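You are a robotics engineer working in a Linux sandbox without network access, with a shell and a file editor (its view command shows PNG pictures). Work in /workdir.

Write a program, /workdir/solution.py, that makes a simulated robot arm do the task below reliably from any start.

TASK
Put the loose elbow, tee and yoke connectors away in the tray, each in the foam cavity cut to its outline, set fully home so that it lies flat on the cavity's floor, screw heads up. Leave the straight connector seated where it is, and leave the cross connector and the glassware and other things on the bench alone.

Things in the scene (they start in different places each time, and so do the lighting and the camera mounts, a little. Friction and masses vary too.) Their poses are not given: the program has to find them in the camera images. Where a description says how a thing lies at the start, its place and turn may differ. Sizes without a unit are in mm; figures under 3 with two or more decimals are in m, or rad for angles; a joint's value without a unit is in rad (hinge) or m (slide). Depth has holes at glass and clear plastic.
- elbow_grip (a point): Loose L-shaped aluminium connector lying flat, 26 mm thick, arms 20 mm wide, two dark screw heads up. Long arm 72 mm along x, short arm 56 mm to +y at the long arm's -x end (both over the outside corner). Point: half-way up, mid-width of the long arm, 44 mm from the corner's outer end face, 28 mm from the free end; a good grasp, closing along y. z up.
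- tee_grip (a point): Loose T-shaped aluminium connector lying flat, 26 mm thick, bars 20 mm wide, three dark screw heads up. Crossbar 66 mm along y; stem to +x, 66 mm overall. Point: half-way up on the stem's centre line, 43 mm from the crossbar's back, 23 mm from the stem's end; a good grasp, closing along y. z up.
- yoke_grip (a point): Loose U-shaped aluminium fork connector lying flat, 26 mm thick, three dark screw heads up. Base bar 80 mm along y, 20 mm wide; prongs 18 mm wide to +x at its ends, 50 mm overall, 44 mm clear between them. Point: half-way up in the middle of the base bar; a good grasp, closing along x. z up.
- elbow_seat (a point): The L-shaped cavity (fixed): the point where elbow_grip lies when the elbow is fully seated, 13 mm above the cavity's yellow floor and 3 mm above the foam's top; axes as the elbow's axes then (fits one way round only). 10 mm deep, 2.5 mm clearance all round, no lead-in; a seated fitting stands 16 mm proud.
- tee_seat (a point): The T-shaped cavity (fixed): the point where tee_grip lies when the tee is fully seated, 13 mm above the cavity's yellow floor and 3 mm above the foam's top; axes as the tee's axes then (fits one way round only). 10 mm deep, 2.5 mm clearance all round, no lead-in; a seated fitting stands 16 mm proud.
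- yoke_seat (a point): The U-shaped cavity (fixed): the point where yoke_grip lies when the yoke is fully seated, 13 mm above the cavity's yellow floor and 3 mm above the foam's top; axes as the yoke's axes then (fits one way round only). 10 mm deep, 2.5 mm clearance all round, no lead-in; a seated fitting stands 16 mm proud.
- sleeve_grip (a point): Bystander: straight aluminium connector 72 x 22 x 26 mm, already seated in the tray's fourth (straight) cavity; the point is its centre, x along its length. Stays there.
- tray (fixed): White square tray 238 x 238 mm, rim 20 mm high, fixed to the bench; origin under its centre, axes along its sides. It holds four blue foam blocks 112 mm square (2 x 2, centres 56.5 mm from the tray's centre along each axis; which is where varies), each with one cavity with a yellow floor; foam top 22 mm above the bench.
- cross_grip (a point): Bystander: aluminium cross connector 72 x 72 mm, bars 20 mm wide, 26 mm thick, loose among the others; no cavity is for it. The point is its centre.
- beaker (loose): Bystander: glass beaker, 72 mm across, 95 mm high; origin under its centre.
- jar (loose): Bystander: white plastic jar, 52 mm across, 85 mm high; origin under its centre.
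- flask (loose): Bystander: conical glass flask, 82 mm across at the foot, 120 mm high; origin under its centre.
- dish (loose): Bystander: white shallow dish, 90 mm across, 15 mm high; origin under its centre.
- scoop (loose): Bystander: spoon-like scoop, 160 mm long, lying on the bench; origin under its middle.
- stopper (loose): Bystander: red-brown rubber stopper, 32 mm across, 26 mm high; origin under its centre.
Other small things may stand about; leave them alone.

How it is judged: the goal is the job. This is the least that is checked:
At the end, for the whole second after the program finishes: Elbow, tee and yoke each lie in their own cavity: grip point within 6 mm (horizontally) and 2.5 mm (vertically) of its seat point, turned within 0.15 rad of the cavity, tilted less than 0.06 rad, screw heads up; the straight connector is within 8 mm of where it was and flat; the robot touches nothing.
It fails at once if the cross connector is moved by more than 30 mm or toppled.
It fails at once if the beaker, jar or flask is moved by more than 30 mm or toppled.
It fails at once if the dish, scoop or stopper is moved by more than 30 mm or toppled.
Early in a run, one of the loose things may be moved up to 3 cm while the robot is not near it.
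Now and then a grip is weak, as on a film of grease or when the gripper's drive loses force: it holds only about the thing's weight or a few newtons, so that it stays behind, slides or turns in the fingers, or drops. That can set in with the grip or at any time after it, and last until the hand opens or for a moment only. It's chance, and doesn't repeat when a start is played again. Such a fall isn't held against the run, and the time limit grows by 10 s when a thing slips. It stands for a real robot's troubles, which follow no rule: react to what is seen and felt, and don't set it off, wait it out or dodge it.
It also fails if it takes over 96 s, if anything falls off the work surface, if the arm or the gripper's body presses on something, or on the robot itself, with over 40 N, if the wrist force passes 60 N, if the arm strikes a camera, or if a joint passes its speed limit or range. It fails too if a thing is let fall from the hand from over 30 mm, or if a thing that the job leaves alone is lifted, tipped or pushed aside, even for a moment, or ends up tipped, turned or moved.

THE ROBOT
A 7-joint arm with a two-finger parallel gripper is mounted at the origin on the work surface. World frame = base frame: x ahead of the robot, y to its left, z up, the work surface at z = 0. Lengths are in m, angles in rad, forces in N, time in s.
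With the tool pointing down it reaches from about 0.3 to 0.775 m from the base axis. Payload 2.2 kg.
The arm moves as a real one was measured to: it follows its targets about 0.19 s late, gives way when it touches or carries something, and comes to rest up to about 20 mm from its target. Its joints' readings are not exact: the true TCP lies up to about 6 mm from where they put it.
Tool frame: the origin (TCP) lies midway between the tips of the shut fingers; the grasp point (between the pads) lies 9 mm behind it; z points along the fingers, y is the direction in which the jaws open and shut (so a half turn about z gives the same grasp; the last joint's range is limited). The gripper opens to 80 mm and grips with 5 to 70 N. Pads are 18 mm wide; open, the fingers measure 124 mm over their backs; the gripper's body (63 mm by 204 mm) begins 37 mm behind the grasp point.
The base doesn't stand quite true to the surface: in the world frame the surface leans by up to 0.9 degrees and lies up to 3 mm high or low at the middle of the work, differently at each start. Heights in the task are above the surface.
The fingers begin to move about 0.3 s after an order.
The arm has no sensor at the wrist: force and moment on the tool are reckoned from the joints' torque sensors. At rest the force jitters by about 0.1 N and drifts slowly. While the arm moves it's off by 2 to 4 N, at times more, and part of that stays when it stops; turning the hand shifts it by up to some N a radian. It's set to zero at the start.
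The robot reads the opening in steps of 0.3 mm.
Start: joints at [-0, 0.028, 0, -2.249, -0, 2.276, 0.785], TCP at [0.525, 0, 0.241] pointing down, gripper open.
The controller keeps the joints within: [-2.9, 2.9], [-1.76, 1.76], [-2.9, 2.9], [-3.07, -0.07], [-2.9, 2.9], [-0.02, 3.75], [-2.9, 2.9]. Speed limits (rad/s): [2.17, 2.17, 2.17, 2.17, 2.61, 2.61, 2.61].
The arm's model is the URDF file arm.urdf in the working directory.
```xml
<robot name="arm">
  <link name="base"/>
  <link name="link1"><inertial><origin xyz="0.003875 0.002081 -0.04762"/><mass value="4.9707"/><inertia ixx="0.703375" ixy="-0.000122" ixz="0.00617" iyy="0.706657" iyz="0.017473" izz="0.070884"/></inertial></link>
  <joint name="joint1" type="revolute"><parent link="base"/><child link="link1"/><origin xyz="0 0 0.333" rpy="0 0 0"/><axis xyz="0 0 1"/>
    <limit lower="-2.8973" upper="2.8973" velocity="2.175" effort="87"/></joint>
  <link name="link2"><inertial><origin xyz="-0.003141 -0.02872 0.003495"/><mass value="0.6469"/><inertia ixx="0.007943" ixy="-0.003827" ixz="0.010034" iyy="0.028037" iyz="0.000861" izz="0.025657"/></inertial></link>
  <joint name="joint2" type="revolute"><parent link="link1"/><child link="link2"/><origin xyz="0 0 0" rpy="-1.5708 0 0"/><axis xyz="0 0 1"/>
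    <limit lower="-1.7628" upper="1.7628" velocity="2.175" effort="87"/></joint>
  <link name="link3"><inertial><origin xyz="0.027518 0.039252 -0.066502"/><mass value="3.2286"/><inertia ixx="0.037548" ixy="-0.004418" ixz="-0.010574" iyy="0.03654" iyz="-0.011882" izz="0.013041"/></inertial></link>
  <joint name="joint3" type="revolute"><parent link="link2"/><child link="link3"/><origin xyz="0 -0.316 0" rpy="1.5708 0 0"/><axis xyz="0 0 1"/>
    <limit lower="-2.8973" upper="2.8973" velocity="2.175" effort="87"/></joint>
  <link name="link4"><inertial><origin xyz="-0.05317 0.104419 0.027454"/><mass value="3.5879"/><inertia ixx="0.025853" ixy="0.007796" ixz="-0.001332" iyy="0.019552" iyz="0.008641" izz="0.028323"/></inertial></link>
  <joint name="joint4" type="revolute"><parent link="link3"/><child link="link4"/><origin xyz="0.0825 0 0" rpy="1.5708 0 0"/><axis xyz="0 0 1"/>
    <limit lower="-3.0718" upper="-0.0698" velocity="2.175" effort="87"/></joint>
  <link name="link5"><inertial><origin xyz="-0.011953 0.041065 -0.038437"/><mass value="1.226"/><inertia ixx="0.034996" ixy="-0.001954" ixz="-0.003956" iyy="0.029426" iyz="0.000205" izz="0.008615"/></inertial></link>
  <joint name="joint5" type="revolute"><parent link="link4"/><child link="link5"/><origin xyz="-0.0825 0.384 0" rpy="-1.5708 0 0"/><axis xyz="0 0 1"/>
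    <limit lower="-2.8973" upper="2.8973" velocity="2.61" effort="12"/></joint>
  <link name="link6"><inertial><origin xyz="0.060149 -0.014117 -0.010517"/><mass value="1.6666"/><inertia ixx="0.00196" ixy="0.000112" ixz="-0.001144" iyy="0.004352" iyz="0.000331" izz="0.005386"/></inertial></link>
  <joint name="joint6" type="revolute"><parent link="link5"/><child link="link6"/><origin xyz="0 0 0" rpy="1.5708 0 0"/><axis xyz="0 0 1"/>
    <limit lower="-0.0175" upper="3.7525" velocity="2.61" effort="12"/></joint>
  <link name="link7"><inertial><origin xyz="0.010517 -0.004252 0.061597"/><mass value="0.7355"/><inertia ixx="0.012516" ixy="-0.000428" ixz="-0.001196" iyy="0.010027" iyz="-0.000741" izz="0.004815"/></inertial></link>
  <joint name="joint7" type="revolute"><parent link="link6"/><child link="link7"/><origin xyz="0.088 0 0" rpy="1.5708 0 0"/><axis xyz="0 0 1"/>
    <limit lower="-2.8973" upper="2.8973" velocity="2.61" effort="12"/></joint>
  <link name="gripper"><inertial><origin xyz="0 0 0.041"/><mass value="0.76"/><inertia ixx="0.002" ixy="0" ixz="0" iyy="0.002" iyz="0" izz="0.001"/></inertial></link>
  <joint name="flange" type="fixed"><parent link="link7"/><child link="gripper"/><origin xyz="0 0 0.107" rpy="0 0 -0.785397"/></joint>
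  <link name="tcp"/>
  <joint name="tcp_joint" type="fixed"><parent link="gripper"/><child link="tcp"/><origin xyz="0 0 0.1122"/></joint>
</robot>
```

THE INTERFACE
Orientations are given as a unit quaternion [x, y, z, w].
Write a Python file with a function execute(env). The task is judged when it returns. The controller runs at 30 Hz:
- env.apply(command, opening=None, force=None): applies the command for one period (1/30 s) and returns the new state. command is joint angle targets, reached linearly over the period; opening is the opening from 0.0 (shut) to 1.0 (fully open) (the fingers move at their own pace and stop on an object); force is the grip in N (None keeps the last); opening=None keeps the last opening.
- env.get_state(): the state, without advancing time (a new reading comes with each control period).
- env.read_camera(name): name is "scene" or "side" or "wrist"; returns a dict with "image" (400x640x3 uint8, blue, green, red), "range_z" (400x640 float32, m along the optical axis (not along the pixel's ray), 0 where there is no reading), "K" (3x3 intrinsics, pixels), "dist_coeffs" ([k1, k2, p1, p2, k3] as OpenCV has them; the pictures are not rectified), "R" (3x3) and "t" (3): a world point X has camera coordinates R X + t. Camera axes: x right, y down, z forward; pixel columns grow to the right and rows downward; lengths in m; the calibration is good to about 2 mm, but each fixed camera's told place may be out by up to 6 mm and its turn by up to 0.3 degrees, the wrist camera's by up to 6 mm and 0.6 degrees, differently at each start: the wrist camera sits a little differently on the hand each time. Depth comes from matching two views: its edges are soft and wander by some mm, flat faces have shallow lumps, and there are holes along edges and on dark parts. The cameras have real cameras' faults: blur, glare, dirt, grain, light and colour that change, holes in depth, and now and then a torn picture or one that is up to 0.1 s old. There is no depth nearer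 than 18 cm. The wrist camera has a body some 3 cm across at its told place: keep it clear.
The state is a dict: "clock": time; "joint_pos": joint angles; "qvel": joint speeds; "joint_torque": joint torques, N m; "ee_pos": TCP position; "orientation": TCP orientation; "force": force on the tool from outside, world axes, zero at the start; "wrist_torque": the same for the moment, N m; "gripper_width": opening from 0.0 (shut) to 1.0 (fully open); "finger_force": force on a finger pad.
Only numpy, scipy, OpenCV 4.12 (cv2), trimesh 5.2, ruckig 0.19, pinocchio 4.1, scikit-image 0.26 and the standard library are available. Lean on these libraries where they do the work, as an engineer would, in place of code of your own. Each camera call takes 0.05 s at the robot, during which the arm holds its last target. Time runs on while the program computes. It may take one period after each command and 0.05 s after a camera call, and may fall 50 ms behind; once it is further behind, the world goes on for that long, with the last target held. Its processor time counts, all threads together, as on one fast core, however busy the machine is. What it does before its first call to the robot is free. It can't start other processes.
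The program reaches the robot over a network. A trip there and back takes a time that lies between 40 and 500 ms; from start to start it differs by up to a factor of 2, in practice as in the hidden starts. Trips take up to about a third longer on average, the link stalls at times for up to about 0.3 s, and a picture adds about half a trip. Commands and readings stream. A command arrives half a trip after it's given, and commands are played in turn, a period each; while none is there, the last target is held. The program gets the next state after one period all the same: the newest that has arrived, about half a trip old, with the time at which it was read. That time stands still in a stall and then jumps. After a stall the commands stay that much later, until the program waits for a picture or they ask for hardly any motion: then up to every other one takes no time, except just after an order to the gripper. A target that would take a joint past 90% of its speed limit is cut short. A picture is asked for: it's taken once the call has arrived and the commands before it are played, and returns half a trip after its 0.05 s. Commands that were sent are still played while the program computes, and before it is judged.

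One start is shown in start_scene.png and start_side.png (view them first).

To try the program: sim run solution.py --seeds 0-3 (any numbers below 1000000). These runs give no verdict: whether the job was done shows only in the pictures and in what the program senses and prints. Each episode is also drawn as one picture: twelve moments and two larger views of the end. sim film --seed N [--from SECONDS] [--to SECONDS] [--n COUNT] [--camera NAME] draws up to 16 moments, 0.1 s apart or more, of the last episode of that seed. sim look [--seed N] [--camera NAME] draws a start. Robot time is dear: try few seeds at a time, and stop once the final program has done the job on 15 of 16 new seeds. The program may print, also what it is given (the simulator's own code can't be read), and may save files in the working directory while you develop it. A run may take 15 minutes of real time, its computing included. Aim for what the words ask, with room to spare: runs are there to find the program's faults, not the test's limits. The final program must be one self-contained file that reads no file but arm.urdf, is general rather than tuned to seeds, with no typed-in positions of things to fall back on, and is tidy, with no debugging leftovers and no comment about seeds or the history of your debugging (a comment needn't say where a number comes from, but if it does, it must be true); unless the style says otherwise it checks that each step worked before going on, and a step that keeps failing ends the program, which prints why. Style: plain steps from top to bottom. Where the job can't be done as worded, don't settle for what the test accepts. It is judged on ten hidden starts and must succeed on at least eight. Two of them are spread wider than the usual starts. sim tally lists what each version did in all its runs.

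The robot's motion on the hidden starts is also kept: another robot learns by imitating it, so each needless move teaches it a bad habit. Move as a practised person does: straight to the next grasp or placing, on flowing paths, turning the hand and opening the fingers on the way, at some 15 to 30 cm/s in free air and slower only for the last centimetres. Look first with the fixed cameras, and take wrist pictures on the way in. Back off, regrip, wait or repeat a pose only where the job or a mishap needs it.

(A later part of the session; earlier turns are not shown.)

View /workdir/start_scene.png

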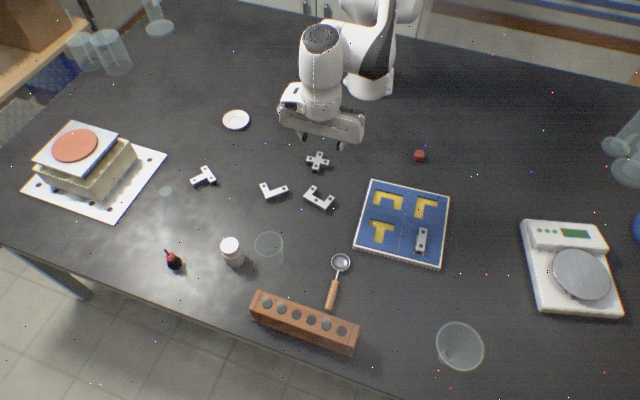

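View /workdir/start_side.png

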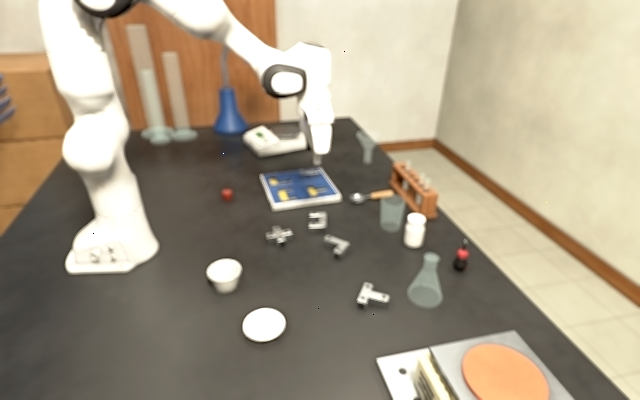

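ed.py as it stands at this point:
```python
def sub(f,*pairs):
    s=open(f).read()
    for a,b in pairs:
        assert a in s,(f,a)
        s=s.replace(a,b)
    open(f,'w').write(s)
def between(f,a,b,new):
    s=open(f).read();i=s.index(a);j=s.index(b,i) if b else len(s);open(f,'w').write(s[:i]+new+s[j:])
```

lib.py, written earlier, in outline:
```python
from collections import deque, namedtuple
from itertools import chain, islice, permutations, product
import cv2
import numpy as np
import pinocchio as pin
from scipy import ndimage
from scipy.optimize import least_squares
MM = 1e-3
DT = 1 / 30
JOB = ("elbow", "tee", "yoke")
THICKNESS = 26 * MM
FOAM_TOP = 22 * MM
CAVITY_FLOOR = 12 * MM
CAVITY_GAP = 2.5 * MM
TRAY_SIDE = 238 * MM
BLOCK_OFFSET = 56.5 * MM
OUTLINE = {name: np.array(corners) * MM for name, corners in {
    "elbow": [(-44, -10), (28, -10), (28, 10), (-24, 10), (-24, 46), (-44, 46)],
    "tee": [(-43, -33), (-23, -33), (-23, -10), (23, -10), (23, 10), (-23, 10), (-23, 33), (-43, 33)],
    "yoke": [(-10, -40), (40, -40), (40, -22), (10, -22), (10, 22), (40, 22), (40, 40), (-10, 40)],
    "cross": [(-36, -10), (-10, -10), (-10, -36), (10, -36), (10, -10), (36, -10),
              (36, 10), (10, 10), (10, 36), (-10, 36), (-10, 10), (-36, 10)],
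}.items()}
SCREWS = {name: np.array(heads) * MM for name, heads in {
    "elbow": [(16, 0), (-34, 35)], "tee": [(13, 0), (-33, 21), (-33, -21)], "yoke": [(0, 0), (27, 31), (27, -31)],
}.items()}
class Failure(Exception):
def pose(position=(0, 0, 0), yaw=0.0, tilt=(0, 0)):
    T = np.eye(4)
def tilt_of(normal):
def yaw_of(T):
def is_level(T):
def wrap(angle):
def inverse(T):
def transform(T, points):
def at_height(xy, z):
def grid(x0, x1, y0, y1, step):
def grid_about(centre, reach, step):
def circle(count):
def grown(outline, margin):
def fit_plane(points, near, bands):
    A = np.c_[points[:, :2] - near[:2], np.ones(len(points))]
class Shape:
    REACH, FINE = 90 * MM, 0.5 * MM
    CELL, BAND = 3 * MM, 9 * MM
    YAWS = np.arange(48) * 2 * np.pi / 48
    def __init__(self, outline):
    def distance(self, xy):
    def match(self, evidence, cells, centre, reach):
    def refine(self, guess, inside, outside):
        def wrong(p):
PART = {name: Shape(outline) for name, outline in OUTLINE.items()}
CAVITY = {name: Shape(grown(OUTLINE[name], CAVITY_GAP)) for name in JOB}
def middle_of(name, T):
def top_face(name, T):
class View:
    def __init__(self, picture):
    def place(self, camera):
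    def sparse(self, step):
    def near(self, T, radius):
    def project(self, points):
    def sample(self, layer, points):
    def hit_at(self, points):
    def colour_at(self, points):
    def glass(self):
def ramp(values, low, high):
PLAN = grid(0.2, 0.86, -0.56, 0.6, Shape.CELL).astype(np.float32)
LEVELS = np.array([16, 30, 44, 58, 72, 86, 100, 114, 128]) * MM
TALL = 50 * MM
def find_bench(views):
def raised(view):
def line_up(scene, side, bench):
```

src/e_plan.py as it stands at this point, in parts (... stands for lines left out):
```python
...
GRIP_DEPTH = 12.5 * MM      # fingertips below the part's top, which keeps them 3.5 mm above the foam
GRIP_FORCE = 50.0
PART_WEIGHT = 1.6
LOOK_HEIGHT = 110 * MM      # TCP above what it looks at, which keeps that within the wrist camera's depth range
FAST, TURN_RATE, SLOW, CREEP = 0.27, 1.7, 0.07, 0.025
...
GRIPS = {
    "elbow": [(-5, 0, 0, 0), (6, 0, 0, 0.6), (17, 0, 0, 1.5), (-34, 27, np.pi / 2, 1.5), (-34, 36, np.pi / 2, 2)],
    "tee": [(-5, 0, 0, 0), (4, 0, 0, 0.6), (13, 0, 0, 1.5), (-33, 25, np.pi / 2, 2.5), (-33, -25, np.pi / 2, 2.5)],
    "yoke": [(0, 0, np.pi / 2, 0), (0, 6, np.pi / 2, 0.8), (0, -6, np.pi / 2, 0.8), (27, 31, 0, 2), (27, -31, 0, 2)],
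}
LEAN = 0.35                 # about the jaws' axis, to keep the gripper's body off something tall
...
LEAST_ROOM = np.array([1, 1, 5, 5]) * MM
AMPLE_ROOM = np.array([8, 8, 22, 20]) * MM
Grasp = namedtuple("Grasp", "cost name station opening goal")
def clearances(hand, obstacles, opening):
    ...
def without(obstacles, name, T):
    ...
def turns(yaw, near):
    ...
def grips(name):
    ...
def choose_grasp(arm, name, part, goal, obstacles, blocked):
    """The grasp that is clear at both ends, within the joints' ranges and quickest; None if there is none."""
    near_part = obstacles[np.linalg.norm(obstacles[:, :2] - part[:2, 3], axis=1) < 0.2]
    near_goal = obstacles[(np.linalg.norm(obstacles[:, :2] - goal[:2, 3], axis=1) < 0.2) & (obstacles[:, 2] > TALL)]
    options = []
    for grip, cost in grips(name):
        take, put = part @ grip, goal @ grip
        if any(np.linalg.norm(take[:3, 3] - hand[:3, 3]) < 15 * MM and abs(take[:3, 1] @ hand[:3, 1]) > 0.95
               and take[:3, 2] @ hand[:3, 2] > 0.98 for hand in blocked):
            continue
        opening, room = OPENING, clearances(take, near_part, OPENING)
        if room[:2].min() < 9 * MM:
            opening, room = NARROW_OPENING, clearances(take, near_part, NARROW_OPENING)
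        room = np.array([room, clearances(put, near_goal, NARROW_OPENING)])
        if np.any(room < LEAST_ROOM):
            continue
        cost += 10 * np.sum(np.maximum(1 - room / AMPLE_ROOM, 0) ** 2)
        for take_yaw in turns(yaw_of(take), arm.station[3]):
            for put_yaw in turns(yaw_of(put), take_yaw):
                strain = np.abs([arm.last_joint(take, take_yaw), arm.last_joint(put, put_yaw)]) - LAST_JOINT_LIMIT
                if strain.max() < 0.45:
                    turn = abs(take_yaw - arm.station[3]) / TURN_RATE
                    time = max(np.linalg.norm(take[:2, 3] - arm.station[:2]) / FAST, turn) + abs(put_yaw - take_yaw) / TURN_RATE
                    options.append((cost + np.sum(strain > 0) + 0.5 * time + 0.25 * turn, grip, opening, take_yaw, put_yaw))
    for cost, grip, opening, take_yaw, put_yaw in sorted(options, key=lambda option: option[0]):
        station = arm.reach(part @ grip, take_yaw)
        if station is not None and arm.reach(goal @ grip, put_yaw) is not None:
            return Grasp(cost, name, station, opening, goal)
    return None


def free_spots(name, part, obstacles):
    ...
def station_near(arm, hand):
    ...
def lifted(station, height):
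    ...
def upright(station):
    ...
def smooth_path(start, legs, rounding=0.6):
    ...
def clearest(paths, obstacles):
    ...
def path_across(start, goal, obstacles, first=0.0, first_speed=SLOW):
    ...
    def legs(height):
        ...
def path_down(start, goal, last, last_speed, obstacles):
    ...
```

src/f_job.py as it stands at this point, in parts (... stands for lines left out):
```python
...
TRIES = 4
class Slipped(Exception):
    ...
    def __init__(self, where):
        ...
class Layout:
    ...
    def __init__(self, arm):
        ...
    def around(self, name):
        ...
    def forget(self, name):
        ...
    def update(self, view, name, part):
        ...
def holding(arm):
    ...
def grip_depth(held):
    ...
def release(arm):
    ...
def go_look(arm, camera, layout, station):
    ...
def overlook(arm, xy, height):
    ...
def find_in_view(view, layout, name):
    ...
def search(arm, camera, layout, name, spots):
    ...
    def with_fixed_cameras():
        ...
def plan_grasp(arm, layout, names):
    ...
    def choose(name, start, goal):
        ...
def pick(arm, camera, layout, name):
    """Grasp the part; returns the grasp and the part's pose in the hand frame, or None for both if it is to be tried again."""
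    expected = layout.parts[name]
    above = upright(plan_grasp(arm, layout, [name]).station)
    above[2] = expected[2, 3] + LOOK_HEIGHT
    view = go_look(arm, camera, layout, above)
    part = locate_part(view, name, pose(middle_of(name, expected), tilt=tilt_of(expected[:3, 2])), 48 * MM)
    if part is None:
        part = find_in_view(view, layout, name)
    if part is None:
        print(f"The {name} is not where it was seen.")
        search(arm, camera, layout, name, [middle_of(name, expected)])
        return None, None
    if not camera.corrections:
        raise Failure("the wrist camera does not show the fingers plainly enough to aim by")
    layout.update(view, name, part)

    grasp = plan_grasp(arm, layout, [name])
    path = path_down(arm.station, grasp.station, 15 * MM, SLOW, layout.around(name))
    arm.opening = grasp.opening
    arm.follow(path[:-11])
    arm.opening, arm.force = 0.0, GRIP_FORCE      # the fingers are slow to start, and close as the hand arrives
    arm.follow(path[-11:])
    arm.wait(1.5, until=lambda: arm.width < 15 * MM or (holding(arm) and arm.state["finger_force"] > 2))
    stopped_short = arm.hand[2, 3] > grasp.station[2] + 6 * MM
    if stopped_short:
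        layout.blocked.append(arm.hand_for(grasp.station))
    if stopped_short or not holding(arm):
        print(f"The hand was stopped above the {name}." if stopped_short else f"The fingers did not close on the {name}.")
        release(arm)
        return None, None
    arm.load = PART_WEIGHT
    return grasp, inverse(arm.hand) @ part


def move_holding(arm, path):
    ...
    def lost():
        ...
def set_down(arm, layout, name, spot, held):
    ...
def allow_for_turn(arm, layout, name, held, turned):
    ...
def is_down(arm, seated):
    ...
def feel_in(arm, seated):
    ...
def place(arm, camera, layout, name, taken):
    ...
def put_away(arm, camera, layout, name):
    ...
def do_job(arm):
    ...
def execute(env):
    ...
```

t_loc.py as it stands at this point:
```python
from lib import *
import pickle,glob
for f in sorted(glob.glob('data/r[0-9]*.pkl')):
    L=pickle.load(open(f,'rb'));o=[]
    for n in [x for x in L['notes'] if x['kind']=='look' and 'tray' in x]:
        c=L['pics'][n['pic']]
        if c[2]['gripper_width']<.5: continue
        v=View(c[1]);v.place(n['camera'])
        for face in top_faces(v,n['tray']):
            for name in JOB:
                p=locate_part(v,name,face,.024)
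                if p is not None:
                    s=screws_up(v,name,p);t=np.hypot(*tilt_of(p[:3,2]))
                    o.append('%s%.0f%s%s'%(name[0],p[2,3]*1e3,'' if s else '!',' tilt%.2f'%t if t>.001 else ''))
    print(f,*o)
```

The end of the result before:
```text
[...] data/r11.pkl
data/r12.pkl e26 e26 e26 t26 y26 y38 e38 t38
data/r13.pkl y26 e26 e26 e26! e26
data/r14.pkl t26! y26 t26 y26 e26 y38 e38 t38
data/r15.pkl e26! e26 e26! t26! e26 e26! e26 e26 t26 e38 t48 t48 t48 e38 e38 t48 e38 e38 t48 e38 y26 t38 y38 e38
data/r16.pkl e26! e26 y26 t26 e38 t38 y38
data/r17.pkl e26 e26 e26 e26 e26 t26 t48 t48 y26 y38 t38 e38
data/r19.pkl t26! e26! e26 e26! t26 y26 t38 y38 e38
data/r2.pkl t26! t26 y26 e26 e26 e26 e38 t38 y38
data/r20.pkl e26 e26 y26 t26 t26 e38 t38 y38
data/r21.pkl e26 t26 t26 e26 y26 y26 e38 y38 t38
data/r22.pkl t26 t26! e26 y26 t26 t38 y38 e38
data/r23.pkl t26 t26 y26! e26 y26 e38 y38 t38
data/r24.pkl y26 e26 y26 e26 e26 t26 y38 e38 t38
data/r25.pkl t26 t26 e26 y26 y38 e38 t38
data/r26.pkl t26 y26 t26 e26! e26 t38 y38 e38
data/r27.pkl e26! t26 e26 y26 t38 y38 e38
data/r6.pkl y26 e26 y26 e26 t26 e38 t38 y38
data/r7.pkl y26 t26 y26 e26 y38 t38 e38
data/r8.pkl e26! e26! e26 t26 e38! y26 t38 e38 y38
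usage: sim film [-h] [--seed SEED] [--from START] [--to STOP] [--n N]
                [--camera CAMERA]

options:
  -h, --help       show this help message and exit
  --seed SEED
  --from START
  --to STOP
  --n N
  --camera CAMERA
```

```bash
cd /workdir && mkdir -p ff && for s in 6 7 8 10 12 14 16 19 20 21 22 23 24 25 26 27; do sim film --seed $s --from 0 --to 12 --n 2 --camera scene | tee -a ff/list.txt | tail -1; done; python -c "
import cv2,re
f=re.findall(r'/workdir/\S+png',open('ff/list.txt').read());print(len(f),cv2.imread(f[0]).shape)"
```

```text
picture: /workdir/pics/part_2_6.png
picture: /workdir/pics/part_3_7.png
picture: /workdir/pics/part_4_8.png
picture: /workdir/pics/part_5_10.png
picture: /workdir/pics/part_6_12.png
picture: /workdir/pics/part_7_14.png
picture: /workdir/pics/part_8_16.png
picture: /workdir/pics/part_9_19.png
picture: /workdir/pics/part_10_20.png
picture: /workdir/pics/part_11_21.png
picture: /workdir/pics/part_12_22.png
picture: /workdir/pics/part_13_23.png
picture: /workdir/pics/part_14_24.png
picture: /workdir/pics/part_15_25.png
picture: /workdir/pics/part_16_26.png
picture: /workdir/pics/part_17_27.png
16 (450, 1200, 3)
```

```bash
cd /workdir && python -c "
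import cv2,re,numpy as np
I=[]
for f in re.findall(r'/workdir/\S+png',open('ff/list.txt').read()):
    im=cv2.imread(f);a,b=[cv2.cvtColor(x,6) for x in (im[:,:600],im[:,600:])]
    I.append(cv2.resize(np.dstack([a,a,b]),(500,375)))
cv2.imwrite('m.png',np.vstack([np.hstack(I[k:k+4]) for k in range(0,16,4)]))"
```

View /workdir/m.png

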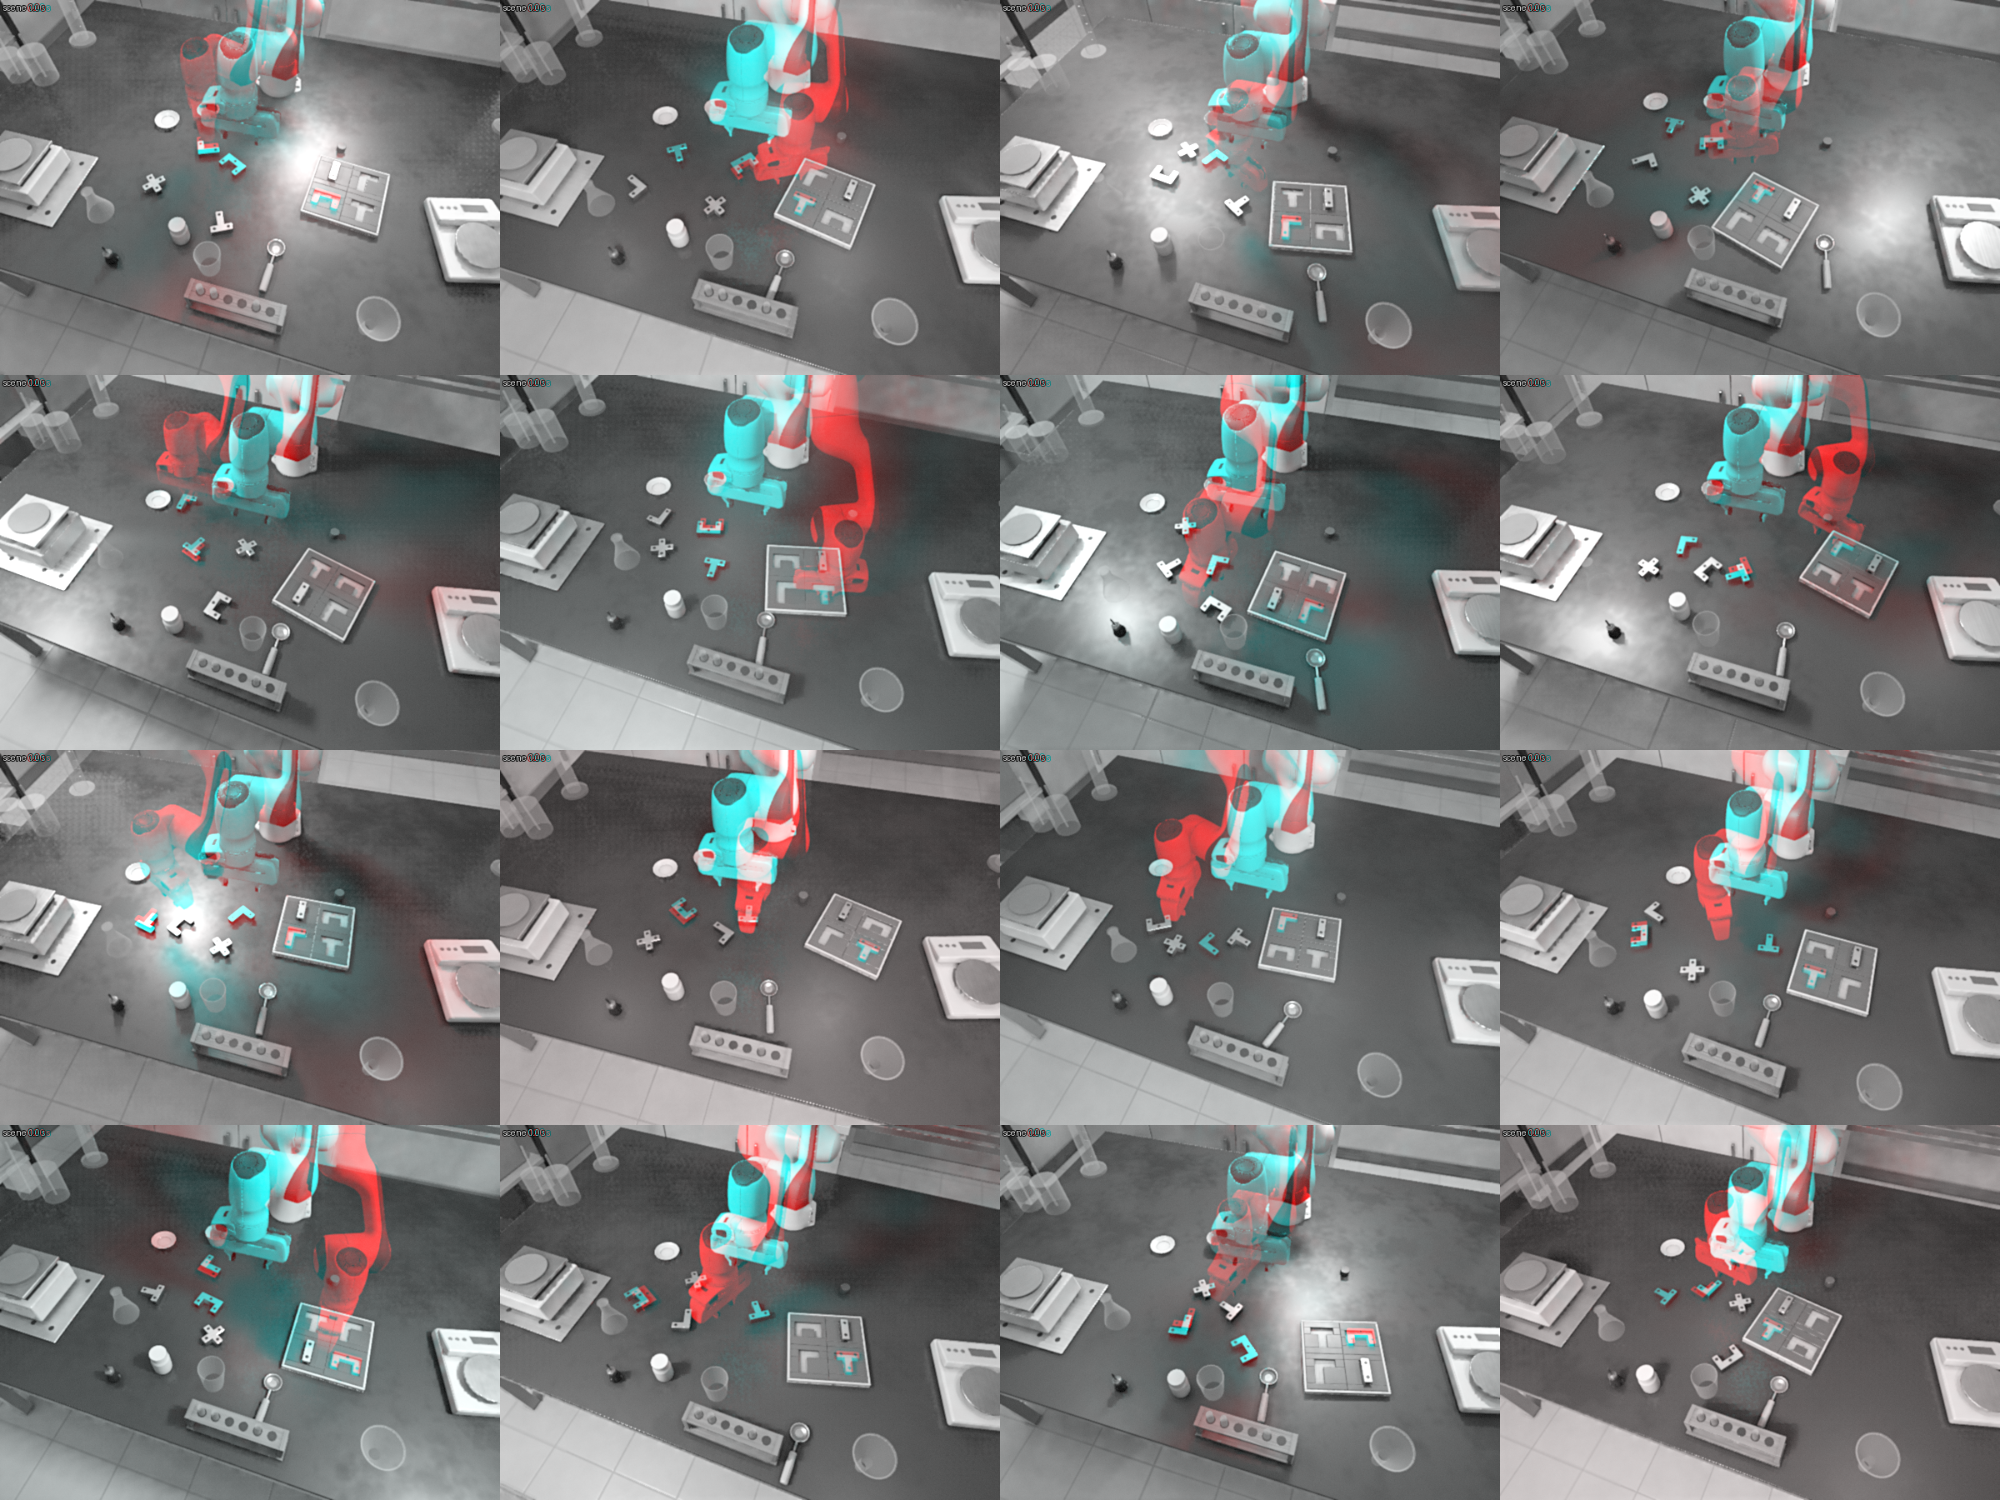

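```bash
cd /workdir && cat > aim_hook.py <<'E'

_N=dict(n=0,lie=False)
_ls=locate_seat
def locate_seat(v,n,e):
    r=_ls(v,n,e);_N['n']+=1
    if r is not None and _N['n']==1:print('INJECT 4.5 mm');return r@pose((.001,.0045,0))
    if r is not None and _N['n']==2:print('INJECT 6 mm, early release');_N['lie']=True;return r@pose((.005,-.003,0),.05)
    return r
_id=is_down
def is_down(a,s):
    r=_id(a,s)
    if _N['lie']:_N['lie']=False;return True
    return r
E
cat src/[a-f]_*.py src/z_log.py aim_hook.py > dev_aim.py; sim run dev_aim.py --seeds 13,23 | tee out.txt | cut -c1-180; awk '/^seed .*: /{s=$2;gsub(":","",s)} /LOG/{system("mv "$2" data/r"s".pkl")}' out.txt
```

```text
seed 13: ran (48.69 s, 1.02 s of it while the program computed)
  peaks (forces smoothed over 0.04 s; joint_speed as a share of its limit): {'wrist_N': 7.27, 'joint_speed': 0.68}
  printed:
      4.8 elbow grip [ -5.   -0.1 -12.1] err [ 0.1 -0.   0.4 -0.3] moved [ 2. -0.] room [48. 44. 41. 50.] sw 0.0 ff 50
    INJECT 4.5 mm
      7.6  inhand [ 1.   0.4 -0.3  4.9  1.7] hover err [ 1.3 -0.3  0.3 -6.5]
     10.3  FEEL IN [ 2.2  1.3 13.8  0.5]
     14.0  release err [-1.9  0.7  6.2  6.1]
     19.7 yoke grip [ -0.1   0.8 -12.5] err [-0.6  0.6 -0.  -0.1] moved [ 16. -22.] room [37. 32. 32. 50.] sw 0.0 ff 50
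    INJECT 6 mm, early release
     22.2  inhand [ 0.4  0.8 -0.2 -4.2  2.8] hover err [  1.2  -0.5  -0.  -10.9]
     24.8  release err [ 2.5  1.2 13.7 -0. ]
     29.6 tee grip [ -4.    0.5 -12.6] err [-1.1 -0.1 -0.1 -1.9] moved [ 3. -1.] room [50. 50. 37. 50.] sw 0.0 ff 50
     32.8  inhand [-0.5  1.3 -0.3  1.4  3.5] hover err [ 0.   1.  -0.  -7.4]
     34.9  release err [ 0.7 -0.1  3.7 -0. ]
     37.4  final elbow z [37.1 38.  38.9] valid 1.0 screws True
     37.4  final tee z [37.2 38.2 39.3] valid 0.91 screws True
     37.4  final yoke z [47.1 48.1 49.1] valid 1.0 screws False
    The yoke is not fully home.
     41.2 yoke grip [  0.2  -0.1 -12.2] err [ 0.2 -0.1  0.3 -1.6] moved [ 1. -3.] room [12. 26. 42. 50.] sw 0.0 ff 50
     42.8  inhand [ 0.8  0.6  0.1 -3.1 -1. ] hover err [-1.  -0.8  1.4 -0.1]
     44.9  release err [0.8 0.3 4.3 0. ]
     47.2  final elbow z [37.2 38.2 39.1] valid 0.99 screws True
     47.2  final tee z [37.1 38.1 39.1] valid 0.99 screws True
     47.2  final yoke z [37.2 38.1 39.1] valid 0.99 screws True
    Elbow, tee and yoke are seated.
    LOG data/r_0.11441.pkl
seed 23: ran (52.08 s, 1.06 s of it while the program computed)
  peaks (forces smoothed over 0.04 s; joint_speed as a share of its limit): {'wrist_N': 7.51, 'joint_speed': 0.65}
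  printed:
      4.3 tee grip [ -5.5  -0.1 -11.8] err [0.5 0.2 0.7 0.2] moved [4. 3.] room [50. 50. 23. 50.] sw 0.0 ff 43
    INJECT 4.5 mm
      7.5  inhand [ 0.5  0.2  0.1 -3.7  3.6] hover err [-0.5  0.4 -0.3  8.5]
     10.1  FEEL IN [ 1.1  0.7 13.9 -0.7]
     13.9  release err [-2.7  0.4  6.4  7.1]
     19.7 elbow grip [ 17.4   0.3 -12.4] err [-0.1  0.5  0.1 -1.9] moved [-0. -0.] room [ 9.  7. 31. 50.] sw 0.0 ff 3
    INJECT 6 mm, early release
     23.4  inhand [-1.1  0.3 -0.   0.3  0.8] hover err [ 1.1  0.2  0.3 -5.3]
     25.9  release err [ 1.8  0.7 14.   1.4]
     32.6 yoke grip [ -0.1   0.6 -12.2] err [0.5 0.4 0.3 0.2] moved [-14. -10.] room [50. 50. 19. 50.] sw 0.0 ff 50
     35.9  inhand [-0.8  0.6  0.1  3.8  1.5] hover err [-0.7  0.6  0.4  0.7]
     37.9  release err [ 0.7  0.8  4.8 -1.4]
     40.7  final elbow z [47.4 48.3 49.3] valid 0.59 screws False
     40.7  final tee z [37.3 38.2 39.1] valid 0.94 screws True
     40.7  final yoke z [36.1 38.  39. ] valid 0.98 screws True
    The elbow is not fully home.
     44.6 elbow grip [ -4.8  -0.2 -12.2] err [ 0.2 -0.2  0.3 -0.2] moved [1. 2.] room [13. 27. 42. 50.] sw 0.0 ff 50
     46.1  inhand [ 0.8 -0.1  0.4  1.9  1.7] hover err [-2.2 -0.9  0.8  0.1]
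     48.2  release err [0.5 0.5 4.5 1.1]
     50.6  final elbow z [37.3 38.4 39.5] valid 1.0 screws True
     50.6  final tee z [37.1 38.2 39.4] valid 1.0 screws True
     50.6  final yoke z [36.9 38.1 39.2] valid 0.97 screws True
    Elbow, tee and yoke are seated.
    LOG data/r_0.16222.pkl
seed 13 drawn, picture: /workdir/pics/film_53_13.png
seed 23 drawn, picture: /workdir/pics/film_53_23.png
2 run
```

```bash
cd /workdir && cat src/[a-f]_*.py > solution.py && awk 'length>120{print FILENAME":"FNR": "length": "$0}' src/[a-f]_*.py; python - <<'E'
import ast,collections,re
s=open('solution.py').read();t=ast.parse(s)
use=collections.Counter(n.id for n in ast.walk(t) if isinstance(n,ast.Name) and isinstance(n.ctx,ast.Load))+collections.Counter(n.attr for n in ast.walk(t) if isinstance(n,ast.Attribute) and isinstance(n.ctx,ast.Load))
d=set()
for n in ast.walk(t):
    if isinstance(n,(ast.FunctionDef,ast.ClassDef)):d.add(n.name)
    if isinstance(n,ast.Name) and isinstance(n.ctx,ast.Store):d.add(n.id)
    if isinstance(n,ast.Attribute) and isinstance(n.ctx,ast.Store):d.add(n.attr)
    if isinstance(n,ast.alias):d.add(n.asname or n.name)
    if isinstance(n,ast.arg):d.add(n.arg)
print([x for x in d if not use[x]]); print(re.findall(r'\n{4,}',s))
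E
grep -n "#" solution.py
```

```text
src/a_head.py:149: 121:         """Best score (at most 1) and flat pose near centre, in a plan of evidence that is +1 on the shape, -1 off it."""
src/b_survey.py:106: 123:     matches = [(*shape.match(evidence, PLAN, PLAN[peak], 24 * MM), name) for peak in peaks for name, shape in PART.items()]
src/b_survey.py:130: 127:     labels, count = ndimage.label((top > 0) & (views[0].sample(np.float32(views[0].glass()), at_height(cells, LEVELS[0])) > 0))
src/b_survey.py:148: 122:     top = ndimage.grey_dilation(top, footprint=[[0, 1, 0], [1, 1, 1], [0, 1, 0]])      # soft depth edges thin things down
src/c_arm.py:127: 129:         self.state = self.env.apply(np.clip(target, JOINT_LOW - 0.03, JOINT_HIGH + 0.03), self.opening / MAX_OPENING, self.force)
src/d_wrist.py:60: 123:         """Put any lean and height of the bench and foam in the view down to the arm's readings; False if neither shows."""
src/d_wrist.py:159: 131:     head, around = (np.median(view.colour_at(transform(part, at_height(SCREWS[name][:, None] + radius * circle(12), 0.0))), (1, 2))
src/d_wrist.py:223: 130:     for stiffness, pitches, tolerance in (([1, 2, 4, 5, 10], [0], 1.3), ([2, 2, 0.5, 5, 0.3], [0, -4, 4, -10, 10, -20, 20], 1.8)):
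src/d_wrist.py:224: 127:         fits = [least_squares(residuals, np.array([0.0, 0, 0, 0, pitch]), args=(stiffness,), xtol=1e-3, ftol=1e-3, max_nfev=20)
src/e_plan.py:34: 124:     gaps = np.maximum([np.maximum(x0 - p[:, 0], p[:, 0] - x1), np.maximum(y0 - p[:, 1], p[:, 1] - y1), bottom - p[:, 2]], 0)
src/e_plan.py:81: 128:                     time = max(np.linalg.norm(take[:2, 3] - arm.station[:2]) / FAST, turn) + abs(put_yaw - take_yaw) / TURN_RATE
src/e_plan.py:82: 124:                     options.append((cost + np.sum(strain > 0) + 0.5 * time + 0.25 * turn, grip, opening, take_yaw, put_yaw))
src/e_plan.py:95: 132:             if 0.4 < np.linalg.norm(spot[:2, 3]) < 0.7 and PART[name].distance(transform(inverse(spot), obstacles)).min() > 32 * MM:
src/e_plan.py:124: 121:         times.append(times[-1] + max(np.linalg.norm(change[:3]) / speed, turn / TURN_RATE, change[4:].max() / 0.7, 1e-3))
src/f_job.py:78: 123:     rising = np.sum(path[:, 2] < min(arm.station[2] + 20 * MM, path[:, 2].min() + 20 * MM)) if arm.station[2] < TALL else 0
src/f_job.py:140: 127:     """Grasp the part; returns the grasp and the part's pose in the hand frame, or None for both if it is to be tried again."""
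src/f_job.py:167: 122:         print(f"The hand was stopped above the {name}." if stopped_short else f"The fingers did not close on the {name}.")
src/f_job.py:200: 128:     """The pose in the hand to set a part down by, which has turned in the fingers: as much of the turn as there is room for."""
src/f_job.py:204: 130:         if np.all(clearances(hand, layout.around(name), NARROW_OPENING) > 2 * LEAST_ROOM) and station_near(arm, hand) is not None:
src/f_job.py:251: 125:             print(f"The {name}'s cavity is not clear to see." if seat is None else f"The {name} has shifted in the fingers.")
['__init__', 'execute', '_']
[]
19:# ---------------------------------------------------------------- the things
29:# Anticlockwise outlines. A part's frame has its origin on the top face, over the grip point.
46:# ---------------------------------------------------------------- geometry
258:# ---------------------------------------------------------------- the fixed cameras
386:    # Two views leave a long wedge round a piece of glassware. The piece is the round body that fits in the wedge.
401:    # The connectors' outlines are known better than their columns.
405:    top = ndimage.grey_dilation(top, footprint=[[0, 1, 0], [1, 1, 1], [0, 1, 0]])      # soft depth edges thin things down
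409:# ---------------------------------------------------------------- the arm
411:# The hand frame is the tool frame turned upright: origin at the TCP, x towards the wrist camera, z up.
414:# The arm's springs, dampers, friction and standing torque errors, fitted to recordings of its motion.
426:LAST_JOINT_LIMIT = 2.72      # for planning grasps and seats; the rest is kept for corrections
524:        # Readings come late, so a joint counts as off only if it is outside all that was lately asked of it.
561:# ---------------------------------------------------------------- the wrist camera
563:# Landmarks on the fingers' outline in the depth picture, in the hand frame, measured by touch and from many views.
566:STEREO_BASE = 55 * MM      # from the length of the fingers' shadows in the depth
676:    # The points well inside the outline show whether the top face really lies in that plane.
738:    outline = grown(OUTLINE[name], -0.3 * MM)      # its edges are a little rounded
782:    # A firm grip leaves the part as it was taken. Only if that does not fit is it free to have sunk and turned.
811:# ---------------------------------------------------------------- grasps and paths
813:GRIP_DEPTH = 12.5 * MM      # fingertips below the part's top, which keeps them 3.5 mm above the foam
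816:LOOK_HEIGHT = 110 * MM      # TCP above what it looks at, which keeps that within the wrist camera's depth range
819:# Places to grip, in the part's frame: x and y in mm, the bar's direction, and a cost for being far from the
820:# centre of mass. Each can be taken either way round.
826:LEAN = 0.35                 # about the jaws' axis, to keep the gripper's body off something tall
828:# Clearances for the fingertips, the knuckles, the gripper's body and the wrist camera.
969:# ---------------------------------------------------------------- the job
997:                self.close_to = {}     # what the wrist camera saw round each part
998:                self.blocked = []      # hand poses that proved not to be free
1128:    arm.opening, arm.force = 0.0, GRIP_FORCE      # the fingers are slow to start, and close as the hand arrives
1201:        # Stop short of the cavity, where the camera sees it past the part.
1209:        # Measure the cavity and the part in the hand from the same picture.
1227:        # Lower it in, press lightly, and let go once the hand's height shows that it is down.
1259:    # Look with the fixed cameras, and set up the wrist camera, while the fingers go to their working opening.
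1270:        # Put the parts away, the handiest first.
1278:        # Withdraw upwards, and from there check that all three lie flat on their cavities' floors.
```

```bash
cd /workdir && export OMP_NUM_THREADS=1 OPENBLAS_NUM_THREADS=1; cat > e2.py <<'E'
from ed import *
sub('src/a_head.py',('"""Best score (at most 1) and flat pose near centre, in a plan of evidence that is +1 on the shape, -1 off it."""','"""Best score (at most 1) and flat pose near centre, in a plan that is +1 on the shape and -1 off it."""'))
sub('src/b_survey.py',('''    matches = [(*shape.match(evidence, PLAN, PLAN[peak], 24 * MM), name) for peak in peaks for name, shape in PART.items()]
''','''    matches = [(*PART[name].match(evidence, PLAN, PLAN[peak], 24 * MM), name) for peak in peaks for name in PART]
'''),('''    labels, count = ndimage.label((top > 0) & (views[0].sample(np.float32(views[0].glass()), at_height(cells, LEVELS[0])) > 0))
''','''    glassy = views[0].sample(np.float32(views[0].glass()), at_height(cells, LEVELS[0])) > 0
    labels, count = ndimage.label((top > 0) & glassy)
'''),('''    top = ndimage.grey_dilation(top, footprint=[[0, 1, 0], [1, 1, 1], [0, 1, 0]])      # soft depth edges thin things down
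''','''
    # Soft depth edges thin things down.
    top = ndimage.grey_dilation(top, footprint=[[0, 1, 0], [1, 1, 1], [0, 1, 0]])
'''))
sub('src/c_arm.py',('''        self.state = self.env.apply(np.clip(target, JOINT_LOW - 0.03, JOINT_HIGH + 0.03), self.opening / MAX_OPENING, self.force)
''','''        target = np.clip(target, JOINT_LOW - 0.03, JOINT_HIGH + 0.03)
        self.state = self.env.apply(target, self.opening / MAX_OPENING, self.force)
'''))
sub('src/d_wrist.py',('''"""Put any lean and height of the bench and foam in the view down to the arm's readings; False if neither shows."""''','''"""Put any lean and height of the bench and foam down to the arm's readings; False if neither shows."""'''),
('''    head, around = (np.median(view.colour_at(transform(part, at_height(SCREWS[name][:, None] + radius * circle(12), 0.0))), (1, 2))
                    for radius in (2 * MM, 7.5 * MM))
''','''    rings = (at_height(SCREWS[name][:, None] + radius * circle(12), 0.0) for radius in (2 * MM, 7.5 * MM))
    head, around = (np.median(view.colour_at(transform(part, ring)), (1, 2)) for ring in rings)
'''),
('''    for stiffness, pitches, tolerance in (([1, 2, 4, 5, 10], [0], 1.3), ([2, 2, 0.5, 5, 0.3], [0, -4, 4, -10, 10, -20, 20], 1.8)):
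        fits = [least_squares(residuals, np.array([0.0, 0, 0, 0, pitch]), args=(stiffness,), xtol=1e-3, ftol=1e-3, max_nfev=20)
                for pitch in pitches]
''','''    firm = [1, 2, 4, 5, 10], [0], 1.3
    slipped = [2, 2, 0.5, 5, 0.3], [0, -4, 4, -10, 10, -20, 20], 1.8
    for stiffness, pitches, tolerance in (firm, slipped):
        fits = [least_squares(residuals, np.array([0.0, 0, 0, 0, pitch]), args=(stiffness,),
                              xtol=1e-3, ftol=1e-3, max_nfev=20) for pitch in pitches]
'''))
sub('src/e_plan.py',('''    gaps = np.maximum([np.maximum(x0 - p[:, 0], p[:, 0] - x1), np.maximum(y0 - p[:, 1], p[:, 1] - y1), bottom - p[:, 2]], 0)
''','''    x, y, z = p.T
    gaps = np.maximum([np.maximum(x0 - x, x - x1), np.maximum(y0 - y, y - y1), bottom - z], 0)
'''),('''                    time = max(np.linalg.norm(take[:2, 3] - arm.station[:2]) / FAST, turn) + abs(put_yaw - take_yaw) / TURN_RATE
                    options.append((cost + np.sum(strain > 0) + 0.5 * time + 0.25 * turn, grip, opening, take_yaw, put_yaw))
''','''                    time = max(travel, turn) + abs(put_yaw - take_yaw) / TURN_RATE
                    total = cost + np.sum(strain > 0) + 0.5 * time + 0.25 * turn
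                    options.append((total, grip, opening, take_yaw, put_yaw))
'''),('''        for take_yaw in turns(yaw_of(take), arm.station[3]):
''','''        travel = np.linalg.norm(take[:2, 3] - arm.station[:2]) / FAST
        for take_yaw in turns(yaw_of(take), arm.station[3]):
'''),('''            if 0.4 < np.linalg.norm(spot[:2, 3]) < 0.7 and PART[name].distance(transform(inverse(spot), obstacles)).min() > 32 * MM:
''','''            room = PART[name].distance(transform(inverse(spot), obstacles)).min()
            if 0.4 < np.linalg.norm(spot[:2, 3]) < 0.7 and room > 32 * MM:
'''),('''        times.append(times[-1] + max(np.linalg.norm(change[:3]) / speed, turn / TURN_RATE, change[4:].max() / 0.7, 1e-3))
''','''        duration = max(np.linalg.norm(change[:3]) / speed, turn / TURN_RATE, change[4:].max() / 0.7, 1e-3)
        times.append(times[-1] + duration)
'''))
sub('src/f_job.py',('min(arm.station[2] + 20 * MM, path[:, 2].min() + 20 * MM))','arm.station[2] + 20 * MM)'),
('''"""Grasp the part; returns the grasp and the part's pose in the hand frame, or None for both if it is to be tried again."""''','''"""Grasp the part. Returns the grasp and the part's pose in the hand frame, or two Nones if that did not work."""'''),
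('''    stopped_short = arm.hand[2, 3] > grasp.station[2] + 6 * MM
    if stopped_short:
        layout.blocked.append(arm.hand_for(grasp.station))
    if stopped_short or not holding(arm):
        print(f"The hand was stopped above the {name}." if stopped_short else f"The fingers did not close on the {name}.")
        release(arm)
        return None, None
    arm.load = PART_WEIGHT
    return grasp, inverse(arm.hand) @ part
''','''    if arm.hand[2, 3] > grasp.station[2] + 6 * MM:
        print(f"The hand was stopped above the {name}.")
        layout.blocked.append(arm.hand_for(grasp.station))
    elif not holding(arm):
        print(f"The fingers did not close on the {name}.")
    else:
        arm.load = PART_WEIGHT
        return grasp, inverse(arm.hand) @ part
    release(arm)
    return None, None
'''),
('''"""The pose in the hand to set a part down by, which has turned in the fingers: as much of the turn as there is room for."""''','''"""The in-hand pose to set down a part that has turned in the fingers by, as far as the hand has room to lean."""'''),
('''        if np.all(clearances(hand, layout.around(name), NARROW_OPENING) > 2 * LEAST_ROOM) and station_near(arm, hand) is not None:
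''','''        room = clearances(hand, layout.around(name), NARROW_OPENING)
        if np.all(room > 2 * LEAST_ROOM) and station_near(arm, hand) is not None:
'''),('''print(f"The {name}'s cavity is not clear to see." if seat is None else f"The {name} has shifted in the fingers.")''','''print(f"The {name}'s cavity does not show." if seat is None else f"The {name} has shifted in the fingers.")'''))
E
python e2.py; cat src/[a-f]_*.py > lib.py; awk 'length>120' lib.py
cat > t_f.py <<'E'
from lib import *
import pickle,glob
for f in sorted(glob.glob('data/r[0-9]*.pkl')):
    L=pickle.load(open(f,'rb'));o=[];C=WristCamera(None);R=[]
    for n in [x for x in L['notes'] if x['kind']=='look' and 'tray' in x]:
        c=L['pics'][n['pic']]
        v=View(c[1])
        if C.told_mount is None:
            s=c[2];T=np.eye(4);T[:3,:3]=pin.Quaternion(np.array(s['orientation'])).matrix();T[:3,3]=s['ee_pos'];C.told_mount=inverse(T@UPRIGHT)@v.told
        if c[2]['gripper_width']<.5: continue
        r=C.fit_to_fingers(v);o.append('.' if r is not None else 'X')
        if r is not None:R.append(r)
    if R:print(f,''.join(o),np.ptp(R,axis=0).round(1))
E
python t_f.py
```

```text
data/r10.pkl ..... [0.  0.1 0.1 0.1]
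data/r12.pkl ....... [0.2 0.1 0.2 0.1]
data/r13.pkl ....... [0.1 0.1 0.1 0.2]
data/r14.pkl ..... [0.1 0.1 0.1 0.1]
data/r15.pkl ..........X. [0.2 0.1 0.2 0.1]
data/r16.pkl ..... [0.1 0.1 0.1 0.1]
data/r17.pkl .......... [0.2 0.1 0.2 0.2]
data/r19.pkl ..... [0.2 0.2 0.3 0.1]
data/r2.pkl ..X... [0.2 0.1 0.2 0.2]
data/r20.pkl ...X. [0.1 0.1 0.2 0.1]
data/r21.pkl ...... [0.3 0.1 0.2 0.2]
data/r22.pkl ..... [0.2 0.1 0.2 0.1]
data/r23.pkl ...X... [0.1 0.1 0.2 0.1]
data/r24.pkl ..... [0.2 0.1 0.2 0.1]
data/r25.pkl ...X. [0.1 0.  0.1 0.1]
data/r26.pkl ..... [0.1 0.1 0.2 0.1]
data/r27.pkl ..... [0.1 0.1 0.1 0.1]
data/r6.pkl ..... [0.2 0.1 0.3 0.1]
data/r7.pkl ..... [0.1 0.1 0.2 0.1]
data/r8.pkl ...X. [0.1 0.1 0.1 0.1]
```

```bash
cd /workdir && python - <<'E'
from ed import *
sub('src/f_job.py',('''        raise Failure("the wrist camera does not show the fingers plainly enough to aim by")
''','''        print("The wrist camera does not show the fingers plainly enough to aim by.")
        return None, None
'''))
sub('src/f_job.py',('''"""The in-hand pose to set down a part that has turned in the fingers by, as far as the hand has room to lean."""''','''"""The in-hand pose for setting down a part that has turned in the fingers, as far as the hand can lean."""'''))
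E
cat src/[a-f]_*.py > solution.py; sim run solution.py --seeds 100-103
```

```text
seed 100: ran (33.12 s, 0.57 s of it while the program computed)
  peaks (forces smoothed over 0.04 s; joint_speed as a share of its limit): {'wrist_N': 7.34, 'joint_speed': 0.68}
  printed:
    Elbow, tee and yoke are seated.
seed 101: ran (34.98 s, 0.48 s of it while the program computed)
  peaks (forces smoothed over 0.04 s; joint_speed as a share of its limit): {'wrist_N': 5.14, 'joint_speed': 0.68}
  printed:
    Elbow, tee and yoke are seated.
seed 102: ran (36.83 s, 0.48 s of it while the program computed)
  peaks (forces smoothed over 0.04 s; joint_speed as a share of its limit): {'wrist_N': 6.99, 'joint_speed': 0.68}
  printed:
    Elbow, tee and yoke are seated.
seed 103: ran (35.13 s, 0.64 s of it while the program computed)
  peaks (forces smoothed over 0.04 s; joint_speed as a share of its limit): {'wrist_N': 7.5, 'joint_speed': 0.45}
  printed:
    Elbow, tee and yoke are seated.
seed 100 drawn, picture: /workdir/pics/film_57_100.png
seed 101 drawn, picture: /workdir/pics/film_57_101.png
seed 102 drawn, picture: /workdir/pics/film_57_102.png
seed 103 drawn, picture: /workdir/pics/film_57_103.png
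4 run
```

View /workdir/pics/film_57_100.png

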